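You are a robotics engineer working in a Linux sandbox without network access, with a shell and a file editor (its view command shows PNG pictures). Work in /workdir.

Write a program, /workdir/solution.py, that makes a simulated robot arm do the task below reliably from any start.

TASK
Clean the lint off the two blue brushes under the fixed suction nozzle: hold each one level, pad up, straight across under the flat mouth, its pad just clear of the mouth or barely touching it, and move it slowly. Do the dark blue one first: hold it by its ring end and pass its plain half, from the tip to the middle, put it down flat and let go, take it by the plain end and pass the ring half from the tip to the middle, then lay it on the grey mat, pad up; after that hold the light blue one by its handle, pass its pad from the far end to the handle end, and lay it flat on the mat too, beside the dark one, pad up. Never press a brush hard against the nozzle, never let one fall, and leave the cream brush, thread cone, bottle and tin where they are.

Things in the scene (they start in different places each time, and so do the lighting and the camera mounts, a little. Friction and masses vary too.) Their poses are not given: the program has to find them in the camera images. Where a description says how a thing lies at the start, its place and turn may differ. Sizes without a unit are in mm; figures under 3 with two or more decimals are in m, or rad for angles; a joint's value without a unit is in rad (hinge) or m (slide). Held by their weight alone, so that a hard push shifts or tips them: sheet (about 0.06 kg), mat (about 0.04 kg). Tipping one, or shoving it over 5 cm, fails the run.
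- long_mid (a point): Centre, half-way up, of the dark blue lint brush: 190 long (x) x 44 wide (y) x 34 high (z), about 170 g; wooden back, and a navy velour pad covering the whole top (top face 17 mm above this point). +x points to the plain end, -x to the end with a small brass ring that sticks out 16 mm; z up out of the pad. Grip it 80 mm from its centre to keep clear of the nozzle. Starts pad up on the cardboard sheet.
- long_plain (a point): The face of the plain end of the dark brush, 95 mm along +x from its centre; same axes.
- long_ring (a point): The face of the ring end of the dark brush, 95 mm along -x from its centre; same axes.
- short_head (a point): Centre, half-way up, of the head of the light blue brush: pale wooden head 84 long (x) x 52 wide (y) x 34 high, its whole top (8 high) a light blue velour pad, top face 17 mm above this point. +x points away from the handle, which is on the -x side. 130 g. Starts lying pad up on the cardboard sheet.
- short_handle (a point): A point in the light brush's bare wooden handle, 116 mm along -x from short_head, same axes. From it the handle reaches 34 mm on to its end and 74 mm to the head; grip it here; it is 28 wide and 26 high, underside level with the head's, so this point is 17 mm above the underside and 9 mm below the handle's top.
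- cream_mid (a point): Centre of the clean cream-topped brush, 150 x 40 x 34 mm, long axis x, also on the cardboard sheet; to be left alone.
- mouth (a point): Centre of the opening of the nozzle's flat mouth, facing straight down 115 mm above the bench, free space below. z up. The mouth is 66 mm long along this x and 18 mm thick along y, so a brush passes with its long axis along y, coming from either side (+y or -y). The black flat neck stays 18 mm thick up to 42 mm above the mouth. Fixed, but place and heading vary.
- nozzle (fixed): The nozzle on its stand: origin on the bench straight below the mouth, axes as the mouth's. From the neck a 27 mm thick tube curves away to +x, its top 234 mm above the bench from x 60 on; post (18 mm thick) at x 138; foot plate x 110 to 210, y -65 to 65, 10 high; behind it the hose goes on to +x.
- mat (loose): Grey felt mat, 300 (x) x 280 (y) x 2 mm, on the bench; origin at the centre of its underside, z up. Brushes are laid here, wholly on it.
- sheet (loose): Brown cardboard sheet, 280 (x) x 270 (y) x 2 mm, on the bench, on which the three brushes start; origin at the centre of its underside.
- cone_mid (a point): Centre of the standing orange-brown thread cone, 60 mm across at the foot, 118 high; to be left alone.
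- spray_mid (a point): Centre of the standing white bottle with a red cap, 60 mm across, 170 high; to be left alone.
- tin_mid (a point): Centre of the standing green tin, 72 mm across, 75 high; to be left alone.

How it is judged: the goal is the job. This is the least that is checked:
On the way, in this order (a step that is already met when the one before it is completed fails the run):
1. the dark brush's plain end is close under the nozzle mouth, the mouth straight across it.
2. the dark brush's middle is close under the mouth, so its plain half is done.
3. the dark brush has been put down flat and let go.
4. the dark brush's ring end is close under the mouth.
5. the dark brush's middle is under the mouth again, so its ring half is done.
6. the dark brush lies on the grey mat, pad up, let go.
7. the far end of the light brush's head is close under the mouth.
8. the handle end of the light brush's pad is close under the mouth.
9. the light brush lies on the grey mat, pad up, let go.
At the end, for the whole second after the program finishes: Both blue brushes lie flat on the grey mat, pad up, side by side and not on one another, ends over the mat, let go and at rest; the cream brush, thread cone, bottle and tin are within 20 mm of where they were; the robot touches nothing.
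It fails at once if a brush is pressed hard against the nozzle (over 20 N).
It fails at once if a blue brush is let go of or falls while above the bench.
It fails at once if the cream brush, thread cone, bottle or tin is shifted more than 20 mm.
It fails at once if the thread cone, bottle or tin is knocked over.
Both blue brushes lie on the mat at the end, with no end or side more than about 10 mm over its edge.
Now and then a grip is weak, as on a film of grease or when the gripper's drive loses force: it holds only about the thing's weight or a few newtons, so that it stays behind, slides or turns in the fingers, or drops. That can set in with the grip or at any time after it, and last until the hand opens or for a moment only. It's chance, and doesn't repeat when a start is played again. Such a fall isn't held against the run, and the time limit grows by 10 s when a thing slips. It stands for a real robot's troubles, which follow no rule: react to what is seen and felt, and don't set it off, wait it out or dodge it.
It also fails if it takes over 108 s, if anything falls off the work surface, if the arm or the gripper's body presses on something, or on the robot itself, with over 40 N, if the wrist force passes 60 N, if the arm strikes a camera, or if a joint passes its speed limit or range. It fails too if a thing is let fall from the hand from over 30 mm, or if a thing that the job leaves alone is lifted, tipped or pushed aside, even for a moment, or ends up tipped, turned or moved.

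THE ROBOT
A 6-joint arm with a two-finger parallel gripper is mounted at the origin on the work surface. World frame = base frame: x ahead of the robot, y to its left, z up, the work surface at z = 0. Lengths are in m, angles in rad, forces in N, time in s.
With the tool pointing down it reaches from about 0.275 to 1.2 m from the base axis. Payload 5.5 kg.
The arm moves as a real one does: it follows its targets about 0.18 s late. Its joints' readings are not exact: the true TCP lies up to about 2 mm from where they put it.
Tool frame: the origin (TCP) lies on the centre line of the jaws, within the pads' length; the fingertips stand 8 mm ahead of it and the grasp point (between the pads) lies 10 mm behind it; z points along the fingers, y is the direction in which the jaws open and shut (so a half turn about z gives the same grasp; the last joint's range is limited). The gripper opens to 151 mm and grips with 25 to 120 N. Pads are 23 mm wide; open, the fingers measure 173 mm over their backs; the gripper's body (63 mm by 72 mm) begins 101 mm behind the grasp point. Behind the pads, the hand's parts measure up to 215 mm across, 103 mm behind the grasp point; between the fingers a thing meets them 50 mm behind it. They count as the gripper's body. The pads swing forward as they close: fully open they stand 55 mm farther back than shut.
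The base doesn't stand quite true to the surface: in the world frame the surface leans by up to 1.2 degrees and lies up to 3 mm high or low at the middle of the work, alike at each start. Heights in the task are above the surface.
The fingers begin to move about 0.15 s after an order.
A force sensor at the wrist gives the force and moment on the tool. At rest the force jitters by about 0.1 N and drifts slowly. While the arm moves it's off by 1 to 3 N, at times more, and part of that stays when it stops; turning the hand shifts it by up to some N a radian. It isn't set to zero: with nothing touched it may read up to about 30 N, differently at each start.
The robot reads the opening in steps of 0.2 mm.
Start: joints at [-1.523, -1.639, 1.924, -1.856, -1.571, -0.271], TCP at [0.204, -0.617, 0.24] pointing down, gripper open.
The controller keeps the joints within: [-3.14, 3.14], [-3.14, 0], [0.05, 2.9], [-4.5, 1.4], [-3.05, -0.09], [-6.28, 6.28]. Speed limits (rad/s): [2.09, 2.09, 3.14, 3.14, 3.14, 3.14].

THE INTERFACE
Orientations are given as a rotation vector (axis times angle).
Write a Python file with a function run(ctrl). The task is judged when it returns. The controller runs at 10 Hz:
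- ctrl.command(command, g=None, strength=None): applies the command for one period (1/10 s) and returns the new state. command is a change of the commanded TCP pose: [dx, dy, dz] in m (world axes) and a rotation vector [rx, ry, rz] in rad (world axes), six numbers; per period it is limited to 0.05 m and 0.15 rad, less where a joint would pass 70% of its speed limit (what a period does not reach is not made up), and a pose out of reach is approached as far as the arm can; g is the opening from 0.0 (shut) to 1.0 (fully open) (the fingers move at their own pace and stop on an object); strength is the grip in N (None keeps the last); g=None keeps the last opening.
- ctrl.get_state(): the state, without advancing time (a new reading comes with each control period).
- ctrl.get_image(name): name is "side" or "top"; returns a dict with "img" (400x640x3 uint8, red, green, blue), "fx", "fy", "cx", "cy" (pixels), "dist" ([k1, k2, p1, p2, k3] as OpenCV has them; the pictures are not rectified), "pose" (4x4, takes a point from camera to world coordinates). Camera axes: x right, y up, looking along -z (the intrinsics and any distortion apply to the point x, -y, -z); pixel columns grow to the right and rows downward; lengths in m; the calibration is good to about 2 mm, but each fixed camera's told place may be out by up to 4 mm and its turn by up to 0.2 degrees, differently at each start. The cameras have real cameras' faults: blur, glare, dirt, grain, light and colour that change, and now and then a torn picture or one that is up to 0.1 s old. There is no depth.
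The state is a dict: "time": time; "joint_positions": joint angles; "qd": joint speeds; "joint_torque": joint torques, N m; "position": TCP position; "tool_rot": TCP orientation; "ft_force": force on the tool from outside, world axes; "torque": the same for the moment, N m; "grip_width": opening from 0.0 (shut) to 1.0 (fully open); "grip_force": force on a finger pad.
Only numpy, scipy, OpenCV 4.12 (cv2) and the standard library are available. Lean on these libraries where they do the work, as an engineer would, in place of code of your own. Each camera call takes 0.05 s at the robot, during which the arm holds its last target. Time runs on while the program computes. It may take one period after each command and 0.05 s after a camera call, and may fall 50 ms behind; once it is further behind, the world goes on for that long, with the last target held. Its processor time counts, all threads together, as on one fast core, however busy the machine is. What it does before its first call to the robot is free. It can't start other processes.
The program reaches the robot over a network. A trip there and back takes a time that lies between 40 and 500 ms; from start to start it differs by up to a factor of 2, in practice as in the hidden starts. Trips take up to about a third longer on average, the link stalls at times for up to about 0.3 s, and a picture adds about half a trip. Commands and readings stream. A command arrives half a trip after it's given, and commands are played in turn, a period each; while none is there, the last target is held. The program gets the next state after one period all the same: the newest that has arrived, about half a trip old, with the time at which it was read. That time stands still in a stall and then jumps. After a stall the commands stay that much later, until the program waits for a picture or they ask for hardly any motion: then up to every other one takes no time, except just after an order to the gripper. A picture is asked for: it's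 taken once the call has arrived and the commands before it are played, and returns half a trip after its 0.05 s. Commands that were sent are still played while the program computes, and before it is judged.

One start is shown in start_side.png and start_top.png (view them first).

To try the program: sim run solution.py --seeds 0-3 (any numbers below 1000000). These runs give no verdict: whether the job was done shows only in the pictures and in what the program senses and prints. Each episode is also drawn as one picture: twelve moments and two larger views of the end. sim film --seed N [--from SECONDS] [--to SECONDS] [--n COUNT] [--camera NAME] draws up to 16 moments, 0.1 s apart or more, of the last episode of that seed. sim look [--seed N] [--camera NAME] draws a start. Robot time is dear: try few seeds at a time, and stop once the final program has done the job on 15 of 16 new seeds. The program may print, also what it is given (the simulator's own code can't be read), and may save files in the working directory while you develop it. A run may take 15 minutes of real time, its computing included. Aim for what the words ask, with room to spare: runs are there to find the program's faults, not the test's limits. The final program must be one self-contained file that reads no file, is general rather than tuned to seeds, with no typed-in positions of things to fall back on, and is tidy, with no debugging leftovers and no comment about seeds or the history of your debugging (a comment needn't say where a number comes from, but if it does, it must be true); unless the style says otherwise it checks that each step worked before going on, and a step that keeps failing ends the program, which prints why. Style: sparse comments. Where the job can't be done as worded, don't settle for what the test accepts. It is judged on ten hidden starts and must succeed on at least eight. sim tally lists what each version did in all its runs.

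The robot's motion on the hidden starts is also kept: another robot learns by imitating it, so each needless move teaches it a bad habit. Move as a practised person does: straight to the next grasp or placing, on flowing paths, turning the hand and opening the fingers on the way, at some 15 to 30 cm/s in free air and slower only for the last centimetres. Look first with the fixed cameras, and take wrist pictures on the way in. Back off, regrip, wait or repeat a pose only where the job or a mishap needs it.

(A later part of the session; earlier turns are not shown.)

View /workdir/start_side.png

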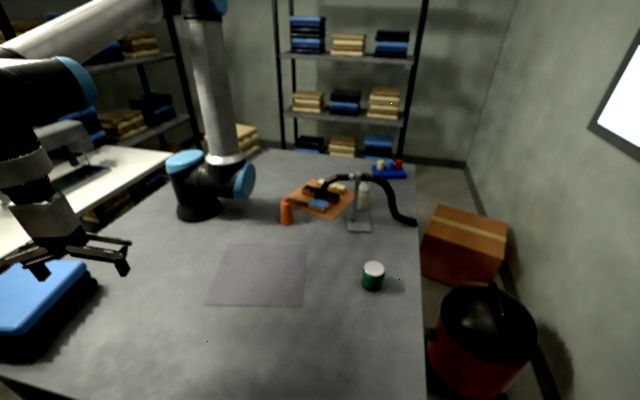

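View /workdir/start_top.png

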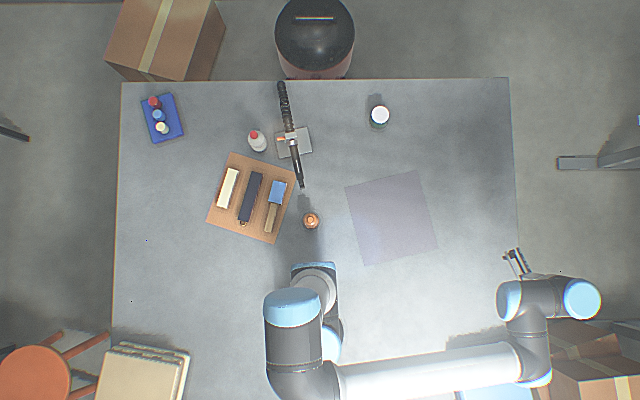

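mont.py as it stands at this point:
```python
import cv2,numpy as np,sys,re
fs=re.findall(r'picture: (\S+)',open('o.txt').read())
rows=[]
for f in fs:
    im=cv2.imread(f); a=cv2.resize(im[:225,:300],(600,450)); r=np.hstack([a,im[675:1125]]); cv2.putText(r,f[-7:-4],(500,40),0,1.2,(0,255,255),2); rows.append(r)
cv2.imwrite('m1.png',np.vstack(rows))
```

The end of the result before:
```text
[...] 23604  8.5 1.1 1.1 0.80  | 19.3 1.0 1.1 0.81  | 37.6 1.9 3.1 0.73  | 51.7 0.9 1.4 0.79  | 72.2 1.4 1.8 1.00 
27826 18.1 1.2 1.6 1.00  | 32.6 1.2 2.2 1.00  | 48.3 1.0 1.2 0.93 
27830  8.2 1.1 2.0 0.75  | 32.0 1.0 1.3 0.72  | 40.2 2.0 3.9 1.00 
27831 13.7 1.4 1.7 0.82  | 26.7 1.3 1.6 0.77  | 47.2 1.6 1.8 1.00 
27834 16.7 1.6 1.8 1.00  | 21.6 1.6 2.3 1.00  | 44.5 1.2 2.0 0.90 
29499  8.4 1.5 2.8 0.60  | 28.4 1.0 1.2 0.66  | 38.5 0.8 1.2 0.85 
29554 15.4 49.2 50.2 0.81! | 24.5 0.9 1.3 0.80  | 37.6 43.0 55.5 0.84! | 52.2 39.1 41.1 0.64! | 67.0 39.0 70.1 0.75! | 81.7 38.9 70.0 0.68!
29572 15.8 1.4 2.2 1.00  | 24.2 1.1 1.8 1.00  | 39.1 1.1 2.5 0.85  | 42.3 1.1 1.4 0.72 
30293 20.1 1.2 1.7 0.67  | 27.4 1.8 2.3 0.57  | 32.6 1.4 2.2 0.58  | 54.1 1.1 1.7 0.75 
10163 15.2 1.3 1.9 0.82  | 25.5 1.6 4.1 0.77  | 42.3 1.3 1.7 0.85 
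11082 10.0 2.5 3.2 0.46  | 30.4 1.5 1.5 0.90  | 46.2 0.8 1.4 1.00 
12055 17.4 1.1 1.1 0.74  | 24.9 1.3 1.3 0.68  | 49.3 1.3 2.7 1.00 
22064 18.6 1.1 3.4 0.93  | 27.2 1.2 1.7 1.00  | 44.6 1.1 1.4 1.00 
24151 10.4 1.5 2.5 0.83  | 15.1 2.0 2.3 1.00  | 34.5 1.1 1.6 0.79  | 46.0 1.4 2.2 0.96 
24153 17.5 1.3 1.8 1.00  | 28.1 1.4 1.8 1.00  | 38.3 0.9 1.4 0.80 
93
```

```bash
cd /workdir; sim run solution.py --seeds 400-403 | tee o.txt | grep -v drawn; python3 mont.py
```

View /workdir/m1.png

```text
seed 400: ran (55.71 s, 2.16 s of it while the program computed)
  peaks (forces smoothed over 0.04 s; joint_speed as a share of its limit): {'wrist_N': 23.29, 'joint_speed': 0.44}
seed 401: ran (54.04 s, 1.37 s of it while the program computed)
  peaks (forces smoothed over 0.04 s; joint_speed as a share of its limit): {'wrist_N': 25.95, 'joint_speed': 0.42}
seed 402: ran (51.55 s, 1.46 s of it while the program computed)
  peaks (forces smoothed over 0.04 s; joint_speed as a share of its limit): {'wrist_N': 29.19, 'joint_speed': 0.41}
seed 403: ran (58.45 s, 1.31 s of it while the program computed)
  peaks (forces smoothed over 0.04 s; joint_speed as a share of its limit): {'wrist_N': 27.34, 'joint_speed': 0.36}
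  printed:
    The dark brush slipped at 7.8 s: it has jerked in the fingers
    The dark brush slipped at 24.8 s: the grip has given way
4 run
```

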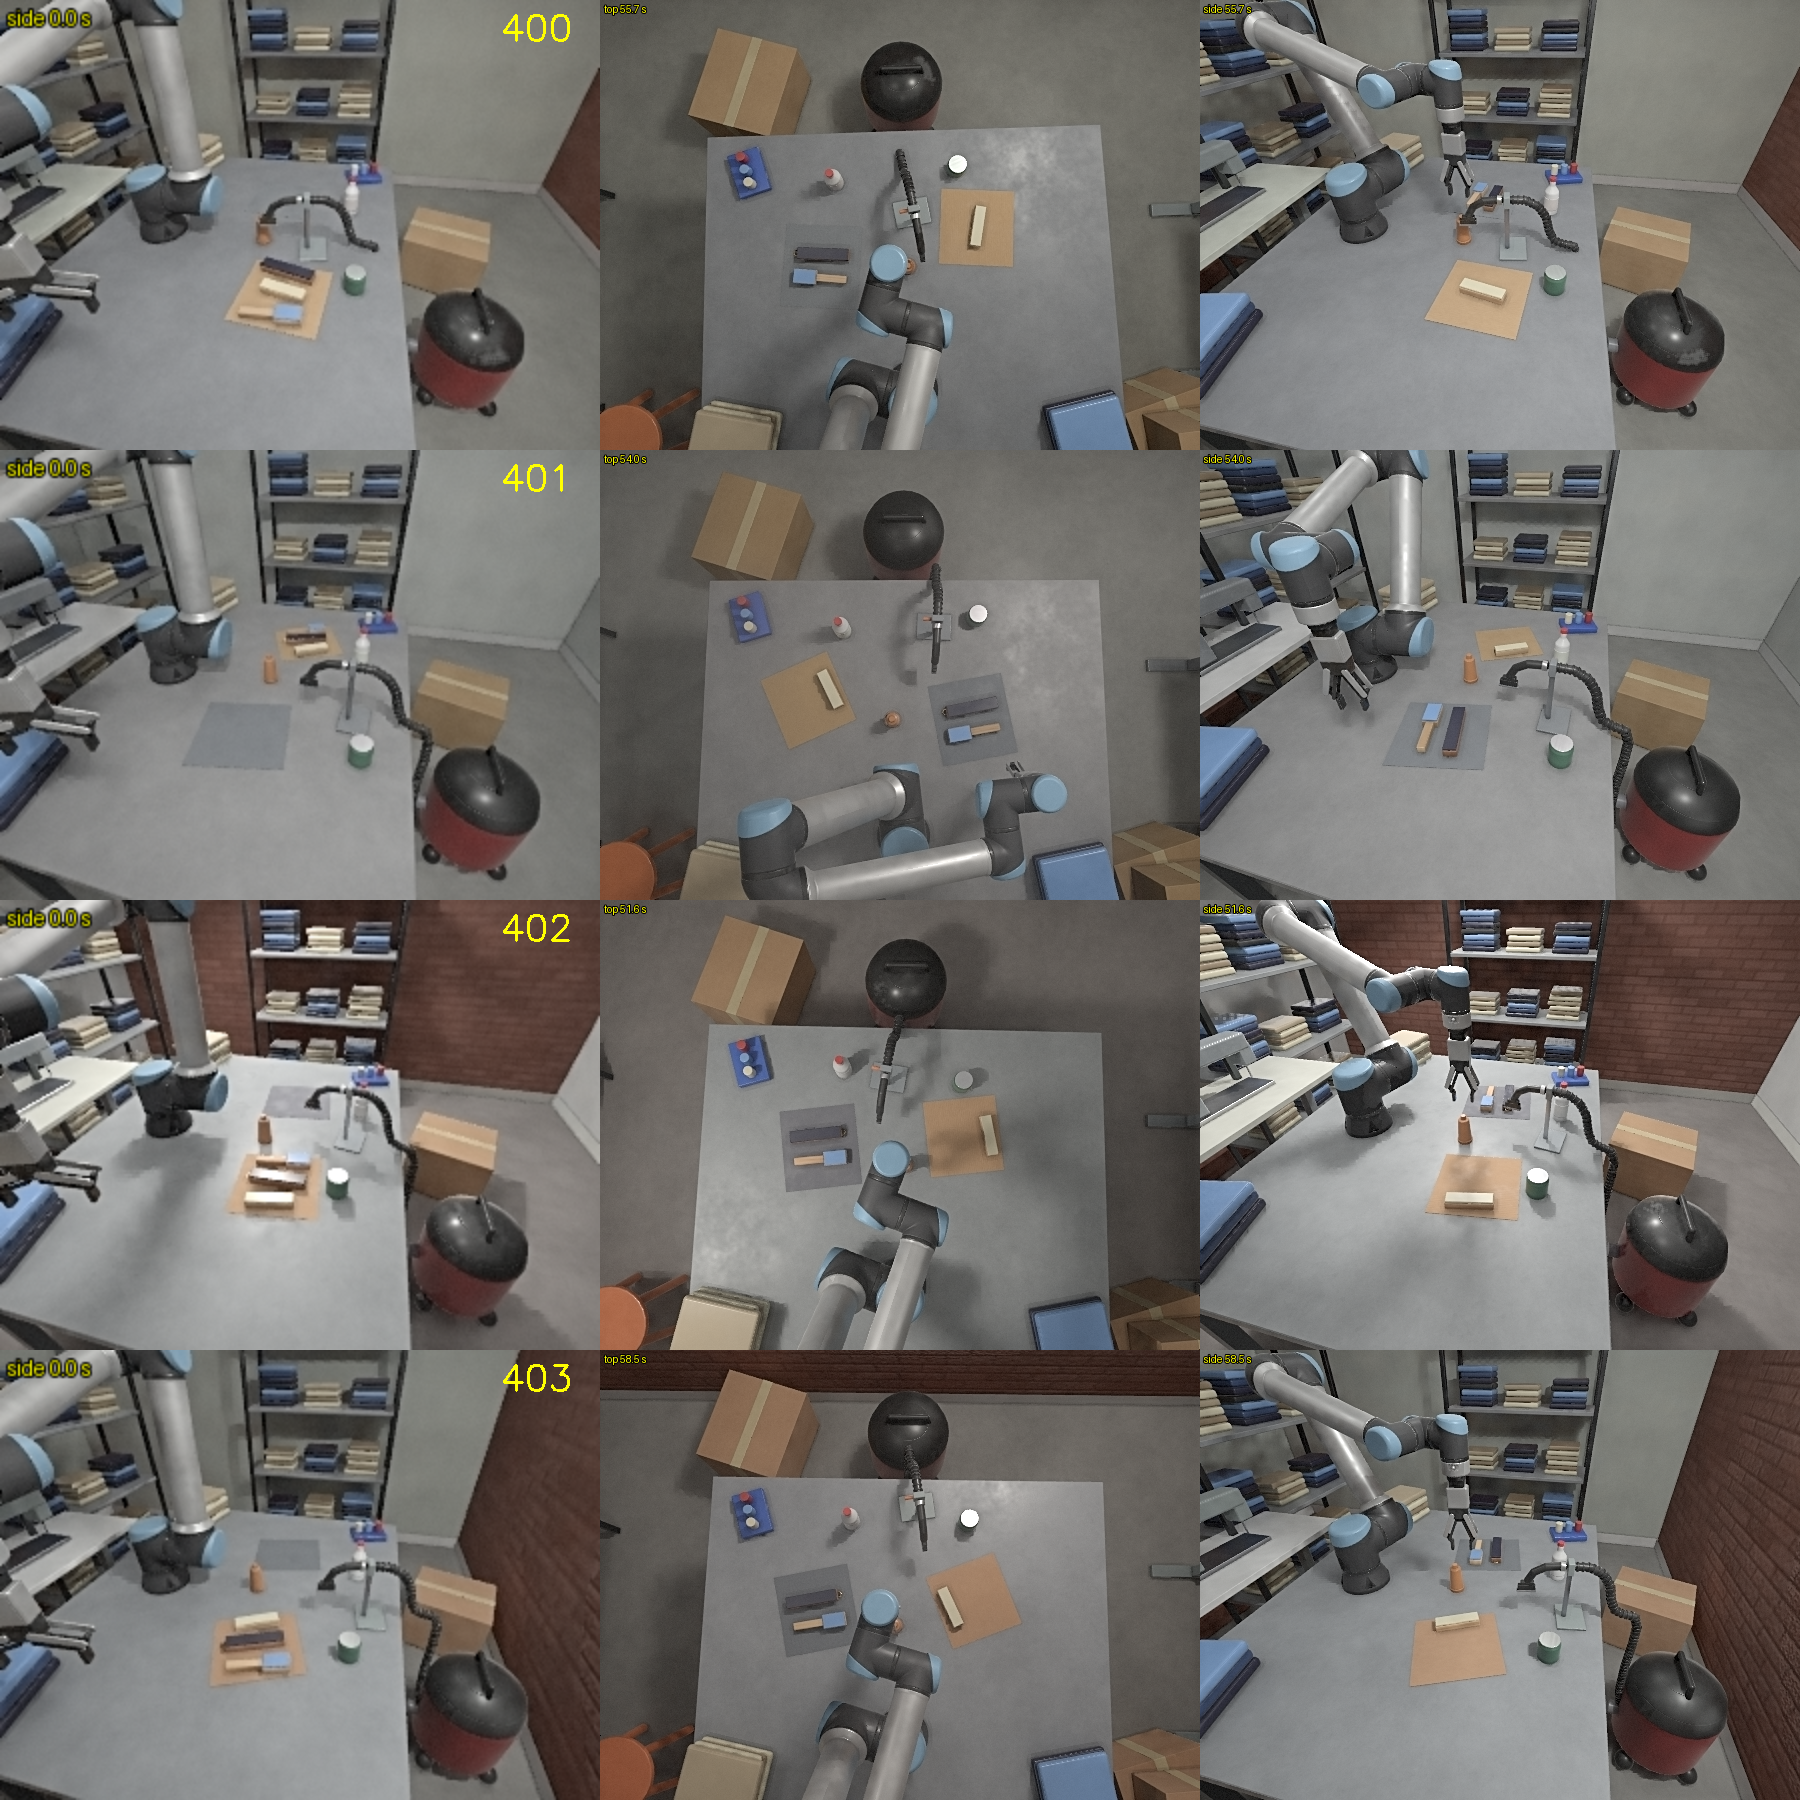

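```bash
cd /workdir; sim run solution.py --seeds 404-407 | tee o.txt | grep -v drawn; python3 mont.py
```

View /workdir/m1.png

```text
seed 404: ran (54.75 s, 1.3 s of it while the program computed)
  peaks (forces smoothed over 0.04 s; joint_speed as a share of its limit): {'wrist_N': 22.52, 'joint_speed': 0.43}
seed 405: ran (53.04 s, 2.52 s of it while the program computed)
  peaks (forces smoothed over 0.04 s; joint_speed as a share of its limit): {'wrist_N': 25.29, 'joint_speed': 0.42}
  printed:
    The dark brush slipped at 13.1 s: its weight has shifted
    The dark brush slipped at 34.6 s: the grip has given way
    Stopped: there is no room to pass the light brush under the nozzle
seed 406: ran (53.89 s, 1.31 s of it while the program computed)
  peaks (forces smoothed over 0.04 s; joint_speed as a share of its limit): {'wrist_N': 29.58, 'joint_speed': 0.41}
seed 407: ran (52.38 s, 1.48 s of it while the program computed)
  peaks (forces smoothed over 0.04 s; joint_speed as a share of its limit): {'wrist_N': 25.72, 'joint_speed': 0.42}
4 run
```

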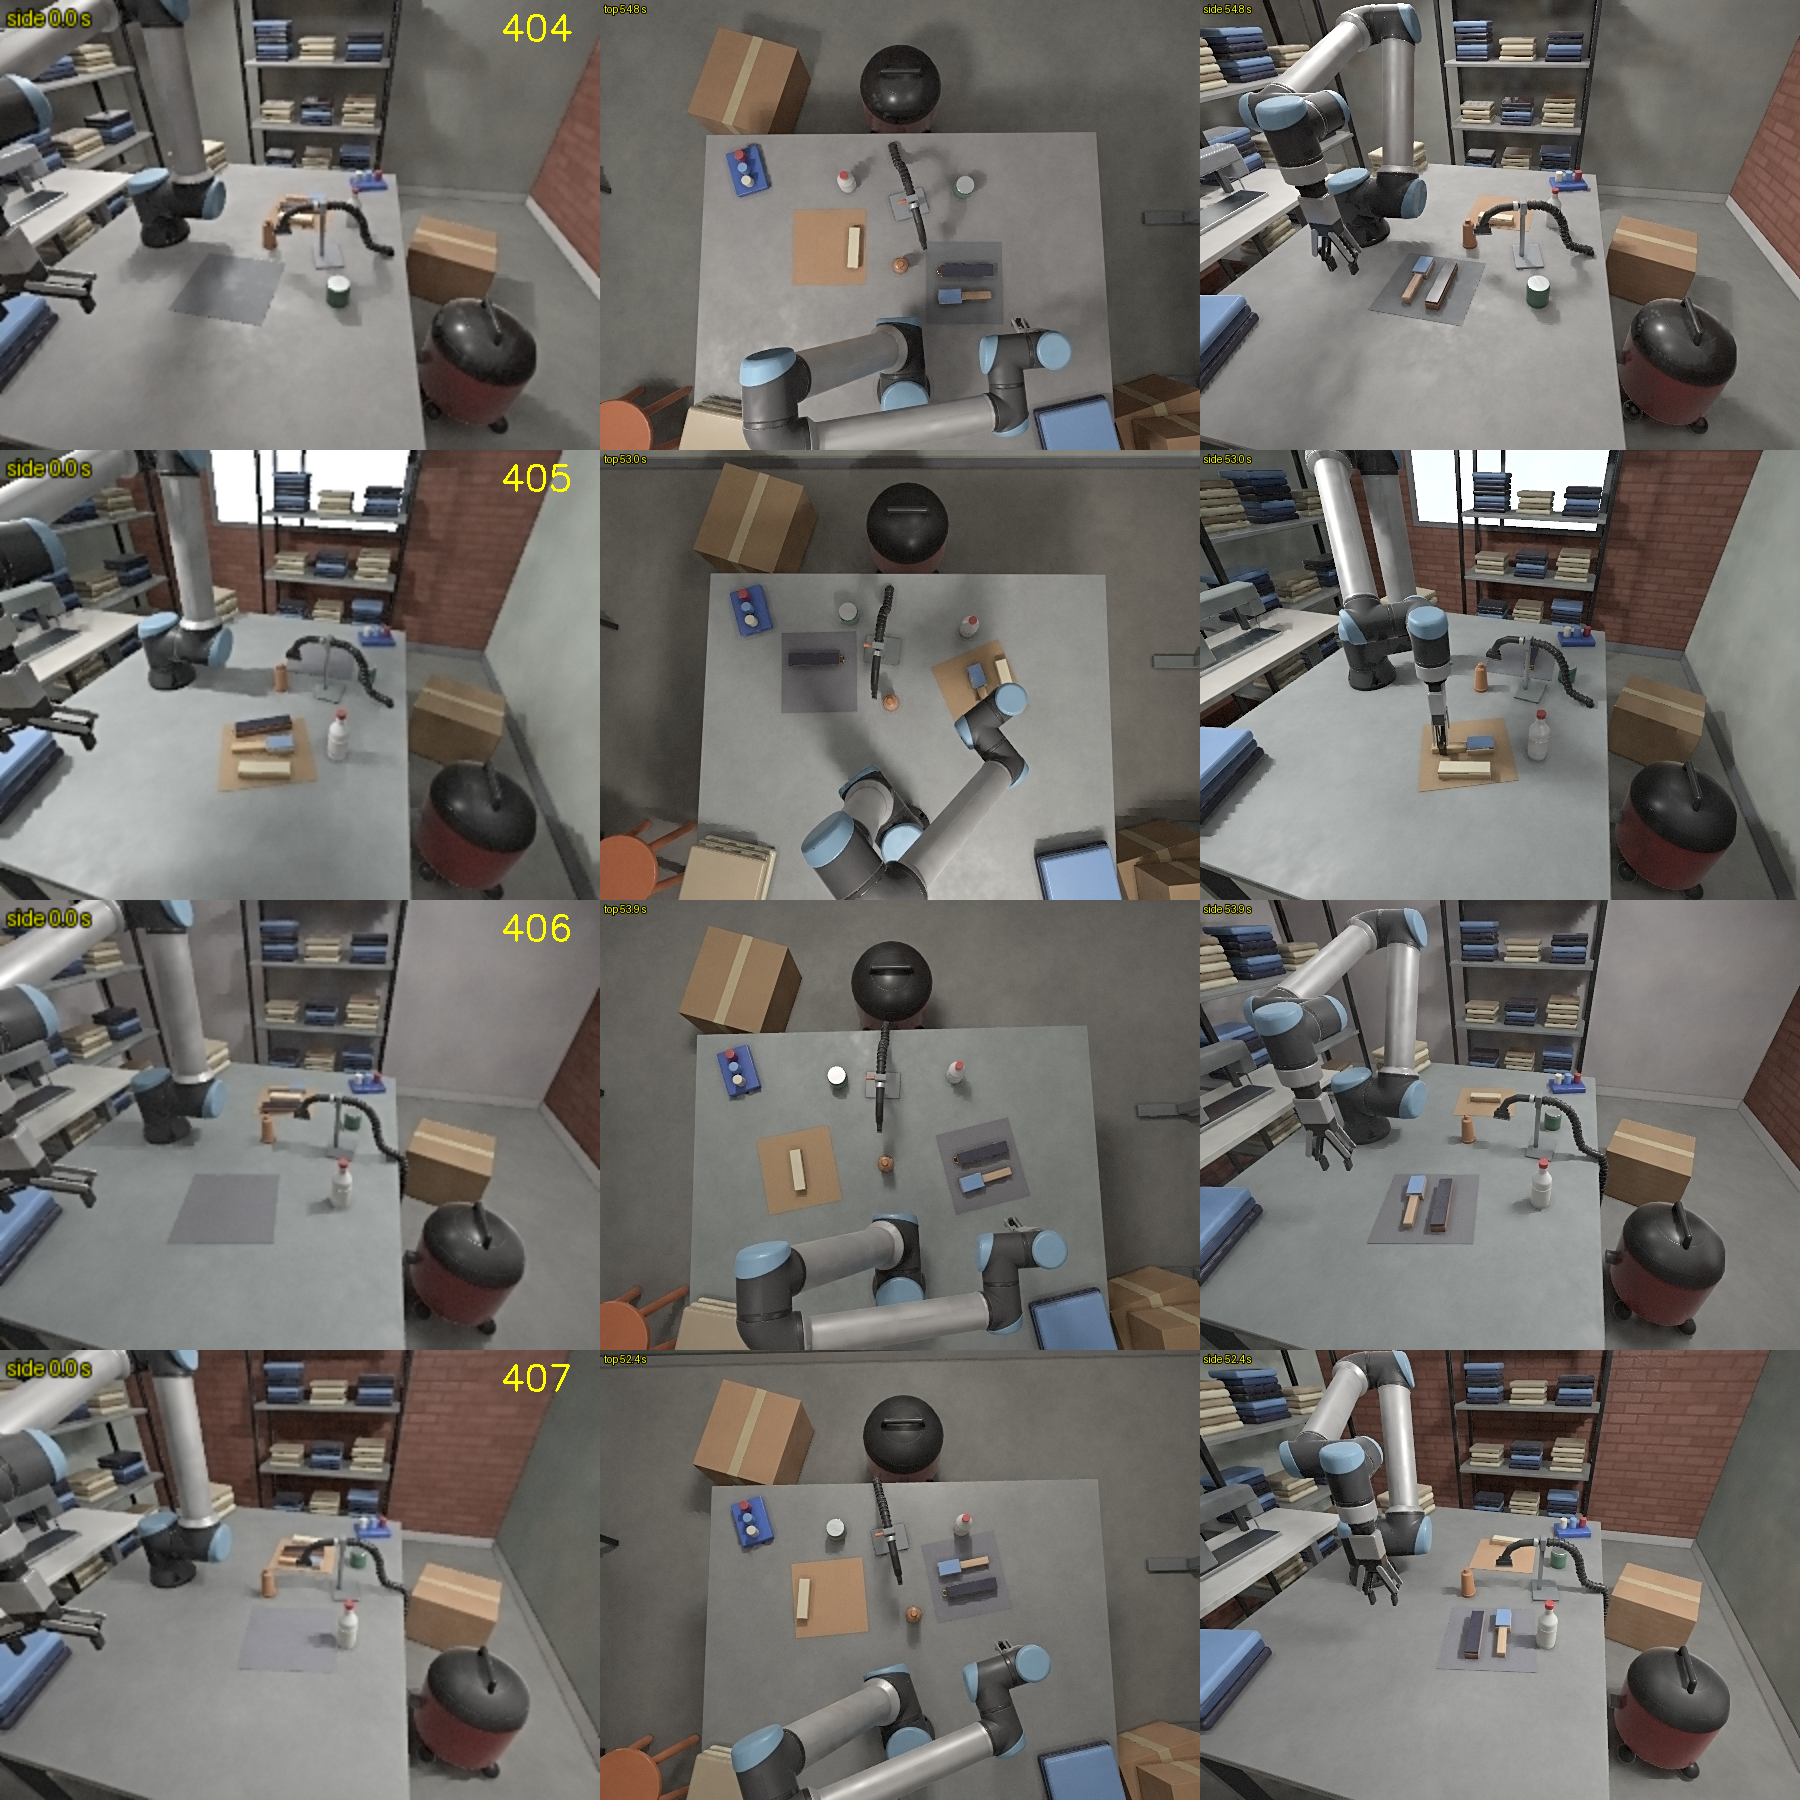

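```bash
cd /workdir; cat grab.py; cat fake.py; cat rp.py; sim film --seed 405 --from 9 --to 15 --n 12 --camera top;  sim film --seed 405 --from 9 --to 15 --n 12 --camera side
```

```text
import numpy as np, pickle, time, os
def run(ctrl):
    s=ctrl.get_state(); 
    out={'s':s,'top':[],'side':[]}
    for n in('top','top','side','top'):
        out[n].append(ctrl.get_image(n))
    k=len(os.listdir('/workdir/data'))
    print(k)
    pickle.dump(out,open('/workdir/data/g%d_%d.pkl'%(k,os.getpid()),'wb'))
# kinematic stand-in for offline checks of planning and logic
import sys,time
exec(''.join(open(f).read() for f in ('p1_head.py','p2_vision.py','p3_plan.py','p4_job.py')))
import tv
from viz import load
class Fake:
    def __init__(s,top,side):
        s.im={'top':top,'side':side}; s.st=dict(load(0)['s']); s.w=1;s.g=1; s.n=0; s.path=[]
    def get_state(s): return s.st
    def get_image(s,n): s.n+=1; return s.im[n][s.n%len(s.im[n])]
    def command(s,c,g=None,f=None):
        assert np.linalg.norm(c[:3])<.05 and np.linalg.norm(c[3:])<.15,c
        st=dict(s.st); st['time']+=.1; st['position']=st['position']+c[:3]
        st['tool_rot']=(Rotation.from_rotvec(c[3:])*Rotation.from_rotvec(st['tool_rot'])).as_rotvec()
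        if g is not None: st['grip_width']=g; st['grip_force']=100*(g==0)
        s.st=st; s.path.append(st); return st
Job.check_hold=lambda s,h:None; Job.locate=lambda *a:True; Balance.worst=Balance.peak=0
_print=print
if __name__=='__main__':
  L=[]; C=list(tv.cases()); k=int(sys.argv[1]); 
  for name,top,side in C[k*12:k*12+12]:
    out=[]; print=lambda *a:out.append(' '.join(map(str,a)).replace('route ','').replace('sweep side','S'))
    f=Fake(top,side); t=time.process_time(); j=Job(f); j.calibrate=lambda *a:None; sc0=Scene(*[v.copy() for v in vars(j.scene).values()])
    R=[]; r0=j.route
    def rr(l,a,b,held=None,lowest=.055):
        p=r0(l,a,b,held,lowest); R.append((p,b,held)); return p
    j.route=rr
    try: j.run()
    except Failure as e: out.append('FAIL %s'%e)
    _print(name,'%.1fs cpu %.1f'%(f.st['time'],time.process_time()-t),' | '.join(out[1:]),'maxh',[round(float(p[:,2].max()),2) for p,b,h in R if h],'yaw %.1f %.1f'%(min(p[:,3].min() for p,_,_ in R),max(p[:,3].max() for p,_,_ in R)))
    v=View(top); im=v.plan(top[0]['img'],grid((.2,.9,-.55,.55),.0017),0.)[::-1,::-1,::-1].copy()
    px=lambda xy:np.c_[(.55-xy[:,1])/.0017,(.9-xy[:,0])/.0017].astype('i4')
    cols=[(0,0,255),(0,200,255),(0,255,0),(255,255,0),(255,0,0),(255,0,255)]; i=0
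    for p,b,h in R:
        c=(255,255,255)
        if h:
            c=cols[i]; i+=1
            for q in p[[40,80,120,160,200,-1]]: cv2.polylines(im,[px(to_world(q[[0,1,3]],[(b[4][0],0),(b[4][1],0)]))],False,c,1,cv2.LINE_AA)
        cv2.polylines(im,[px(p[:,:2])],False,c,2 if h else 1,cv2.LINE_AA)
    cv2.putText(im,name,(5,20),0,.7,(0,0,255),2); L.append(im)
  while len(L)<12: L.append(L[0]*0)
  cv2.imwrite(f'f{k}.png',np.vstack([np.hstack(L[i:i+3]) for i in (0,3,6,9)]))
from tv import *
import tv
from pl import ld
d=ld(glob.glob('runs/*%s.pkl'%sys.argv[1])[0]); top=[i[2] for i in d['imgs'][:3]]; side=[d['imgs'][3][2]]
pickle.dump(dict(top=top,side=side),open('looks/x_%s.pkl'%sys.argv[1],'wb'))
v=View(top); sc=survey(v,View(side)); cv2.imwrite('m1.png',cv2.resize(draw(v,top[0]['img'],sc,''),None,fx=2,fy=2))
for k,p in vars(sc).items(): print(k,p.round(3),to_local(sc.nozzle,p).round(3))
picture: /workdir/pics/part_5_405.png
picture: /workdir/pics/part_6_405.png
```

```bash
cd /workdir; cat solution.py harness.py > dev2.py; cat >> dev2.py <<'E'

def _r(self):
    self.fetch(self.dark,-DARK_GRIP); print(self.camera_errors)
Job.run=_r
E
sim run dev2.py --seeds 405 | tee o.txt; P=$(grep -o '_[0-9]*.pkl' o.txt | tr -d '_.pkl'); python3 rp.py $P; python3 - <<E
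import pickle,cv2,numpy as np
d=pickle.load(open('looks/x_$P.pkl','rb'))
a=np.mean([t['img'] for t in d['top']],0).astype('u1')[150:260,260:370]; b=d['side'][0]['img'][140:250,240:350]
cv2.imwrite('m2.png',np.hstack([cv2.resize(x,None,fx=7,fy=7,interpolation=cv2.INTER_CUBIC) for x in (a,b)])[...,::-1])
E
```

View /workdir/pics/part_5_405.png

View /workdir/pics/part_6_405.png

View /workdir/m2.png

```text
seed 405: ran (6.84 s, 0.93 s of it while the program computed)
  peaks (forces smoothed over 0.04 s; joint_speed as a share of its limit): {'wrist_N': 24.31, 'joint_speed': 0.21}
  printed:
    log /workdir/runs/r_1799220130_1602.pkl
    [(np.float64(-0.004135948134219913), np.float64(-0.011110127877451137), 0.15), (np.float64(-0.0016546575756504756), np.float64(-0.004888425765192328), 1.0)]
seed 405 drawn, picture: /workdir/pics/film_72_405.png
1 run
sheet [ 0.515 -0.281  0.412] [ 0.06  -0.373]
mat [0.571 0.315 0.026] [0.054 0.225]
nozzle [ 0.494  0.097 -0.103] [0. 0.]
dark [ 0.477 -0.199  0.511] [ 0.013 -0.296]
pale [ 0.557 -0.265  0.357] [ 0.099 -0.353]
cream [ 0.541 -0.371  0.244] [ 0.095 -0.46 ]
cone [0.458 0.045] [-0.031 -0.055]
bottle [ 0.732 -0.236] [ 0.271 -0.306]
tin [0.784 0.204] [0.277 0.136]
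```

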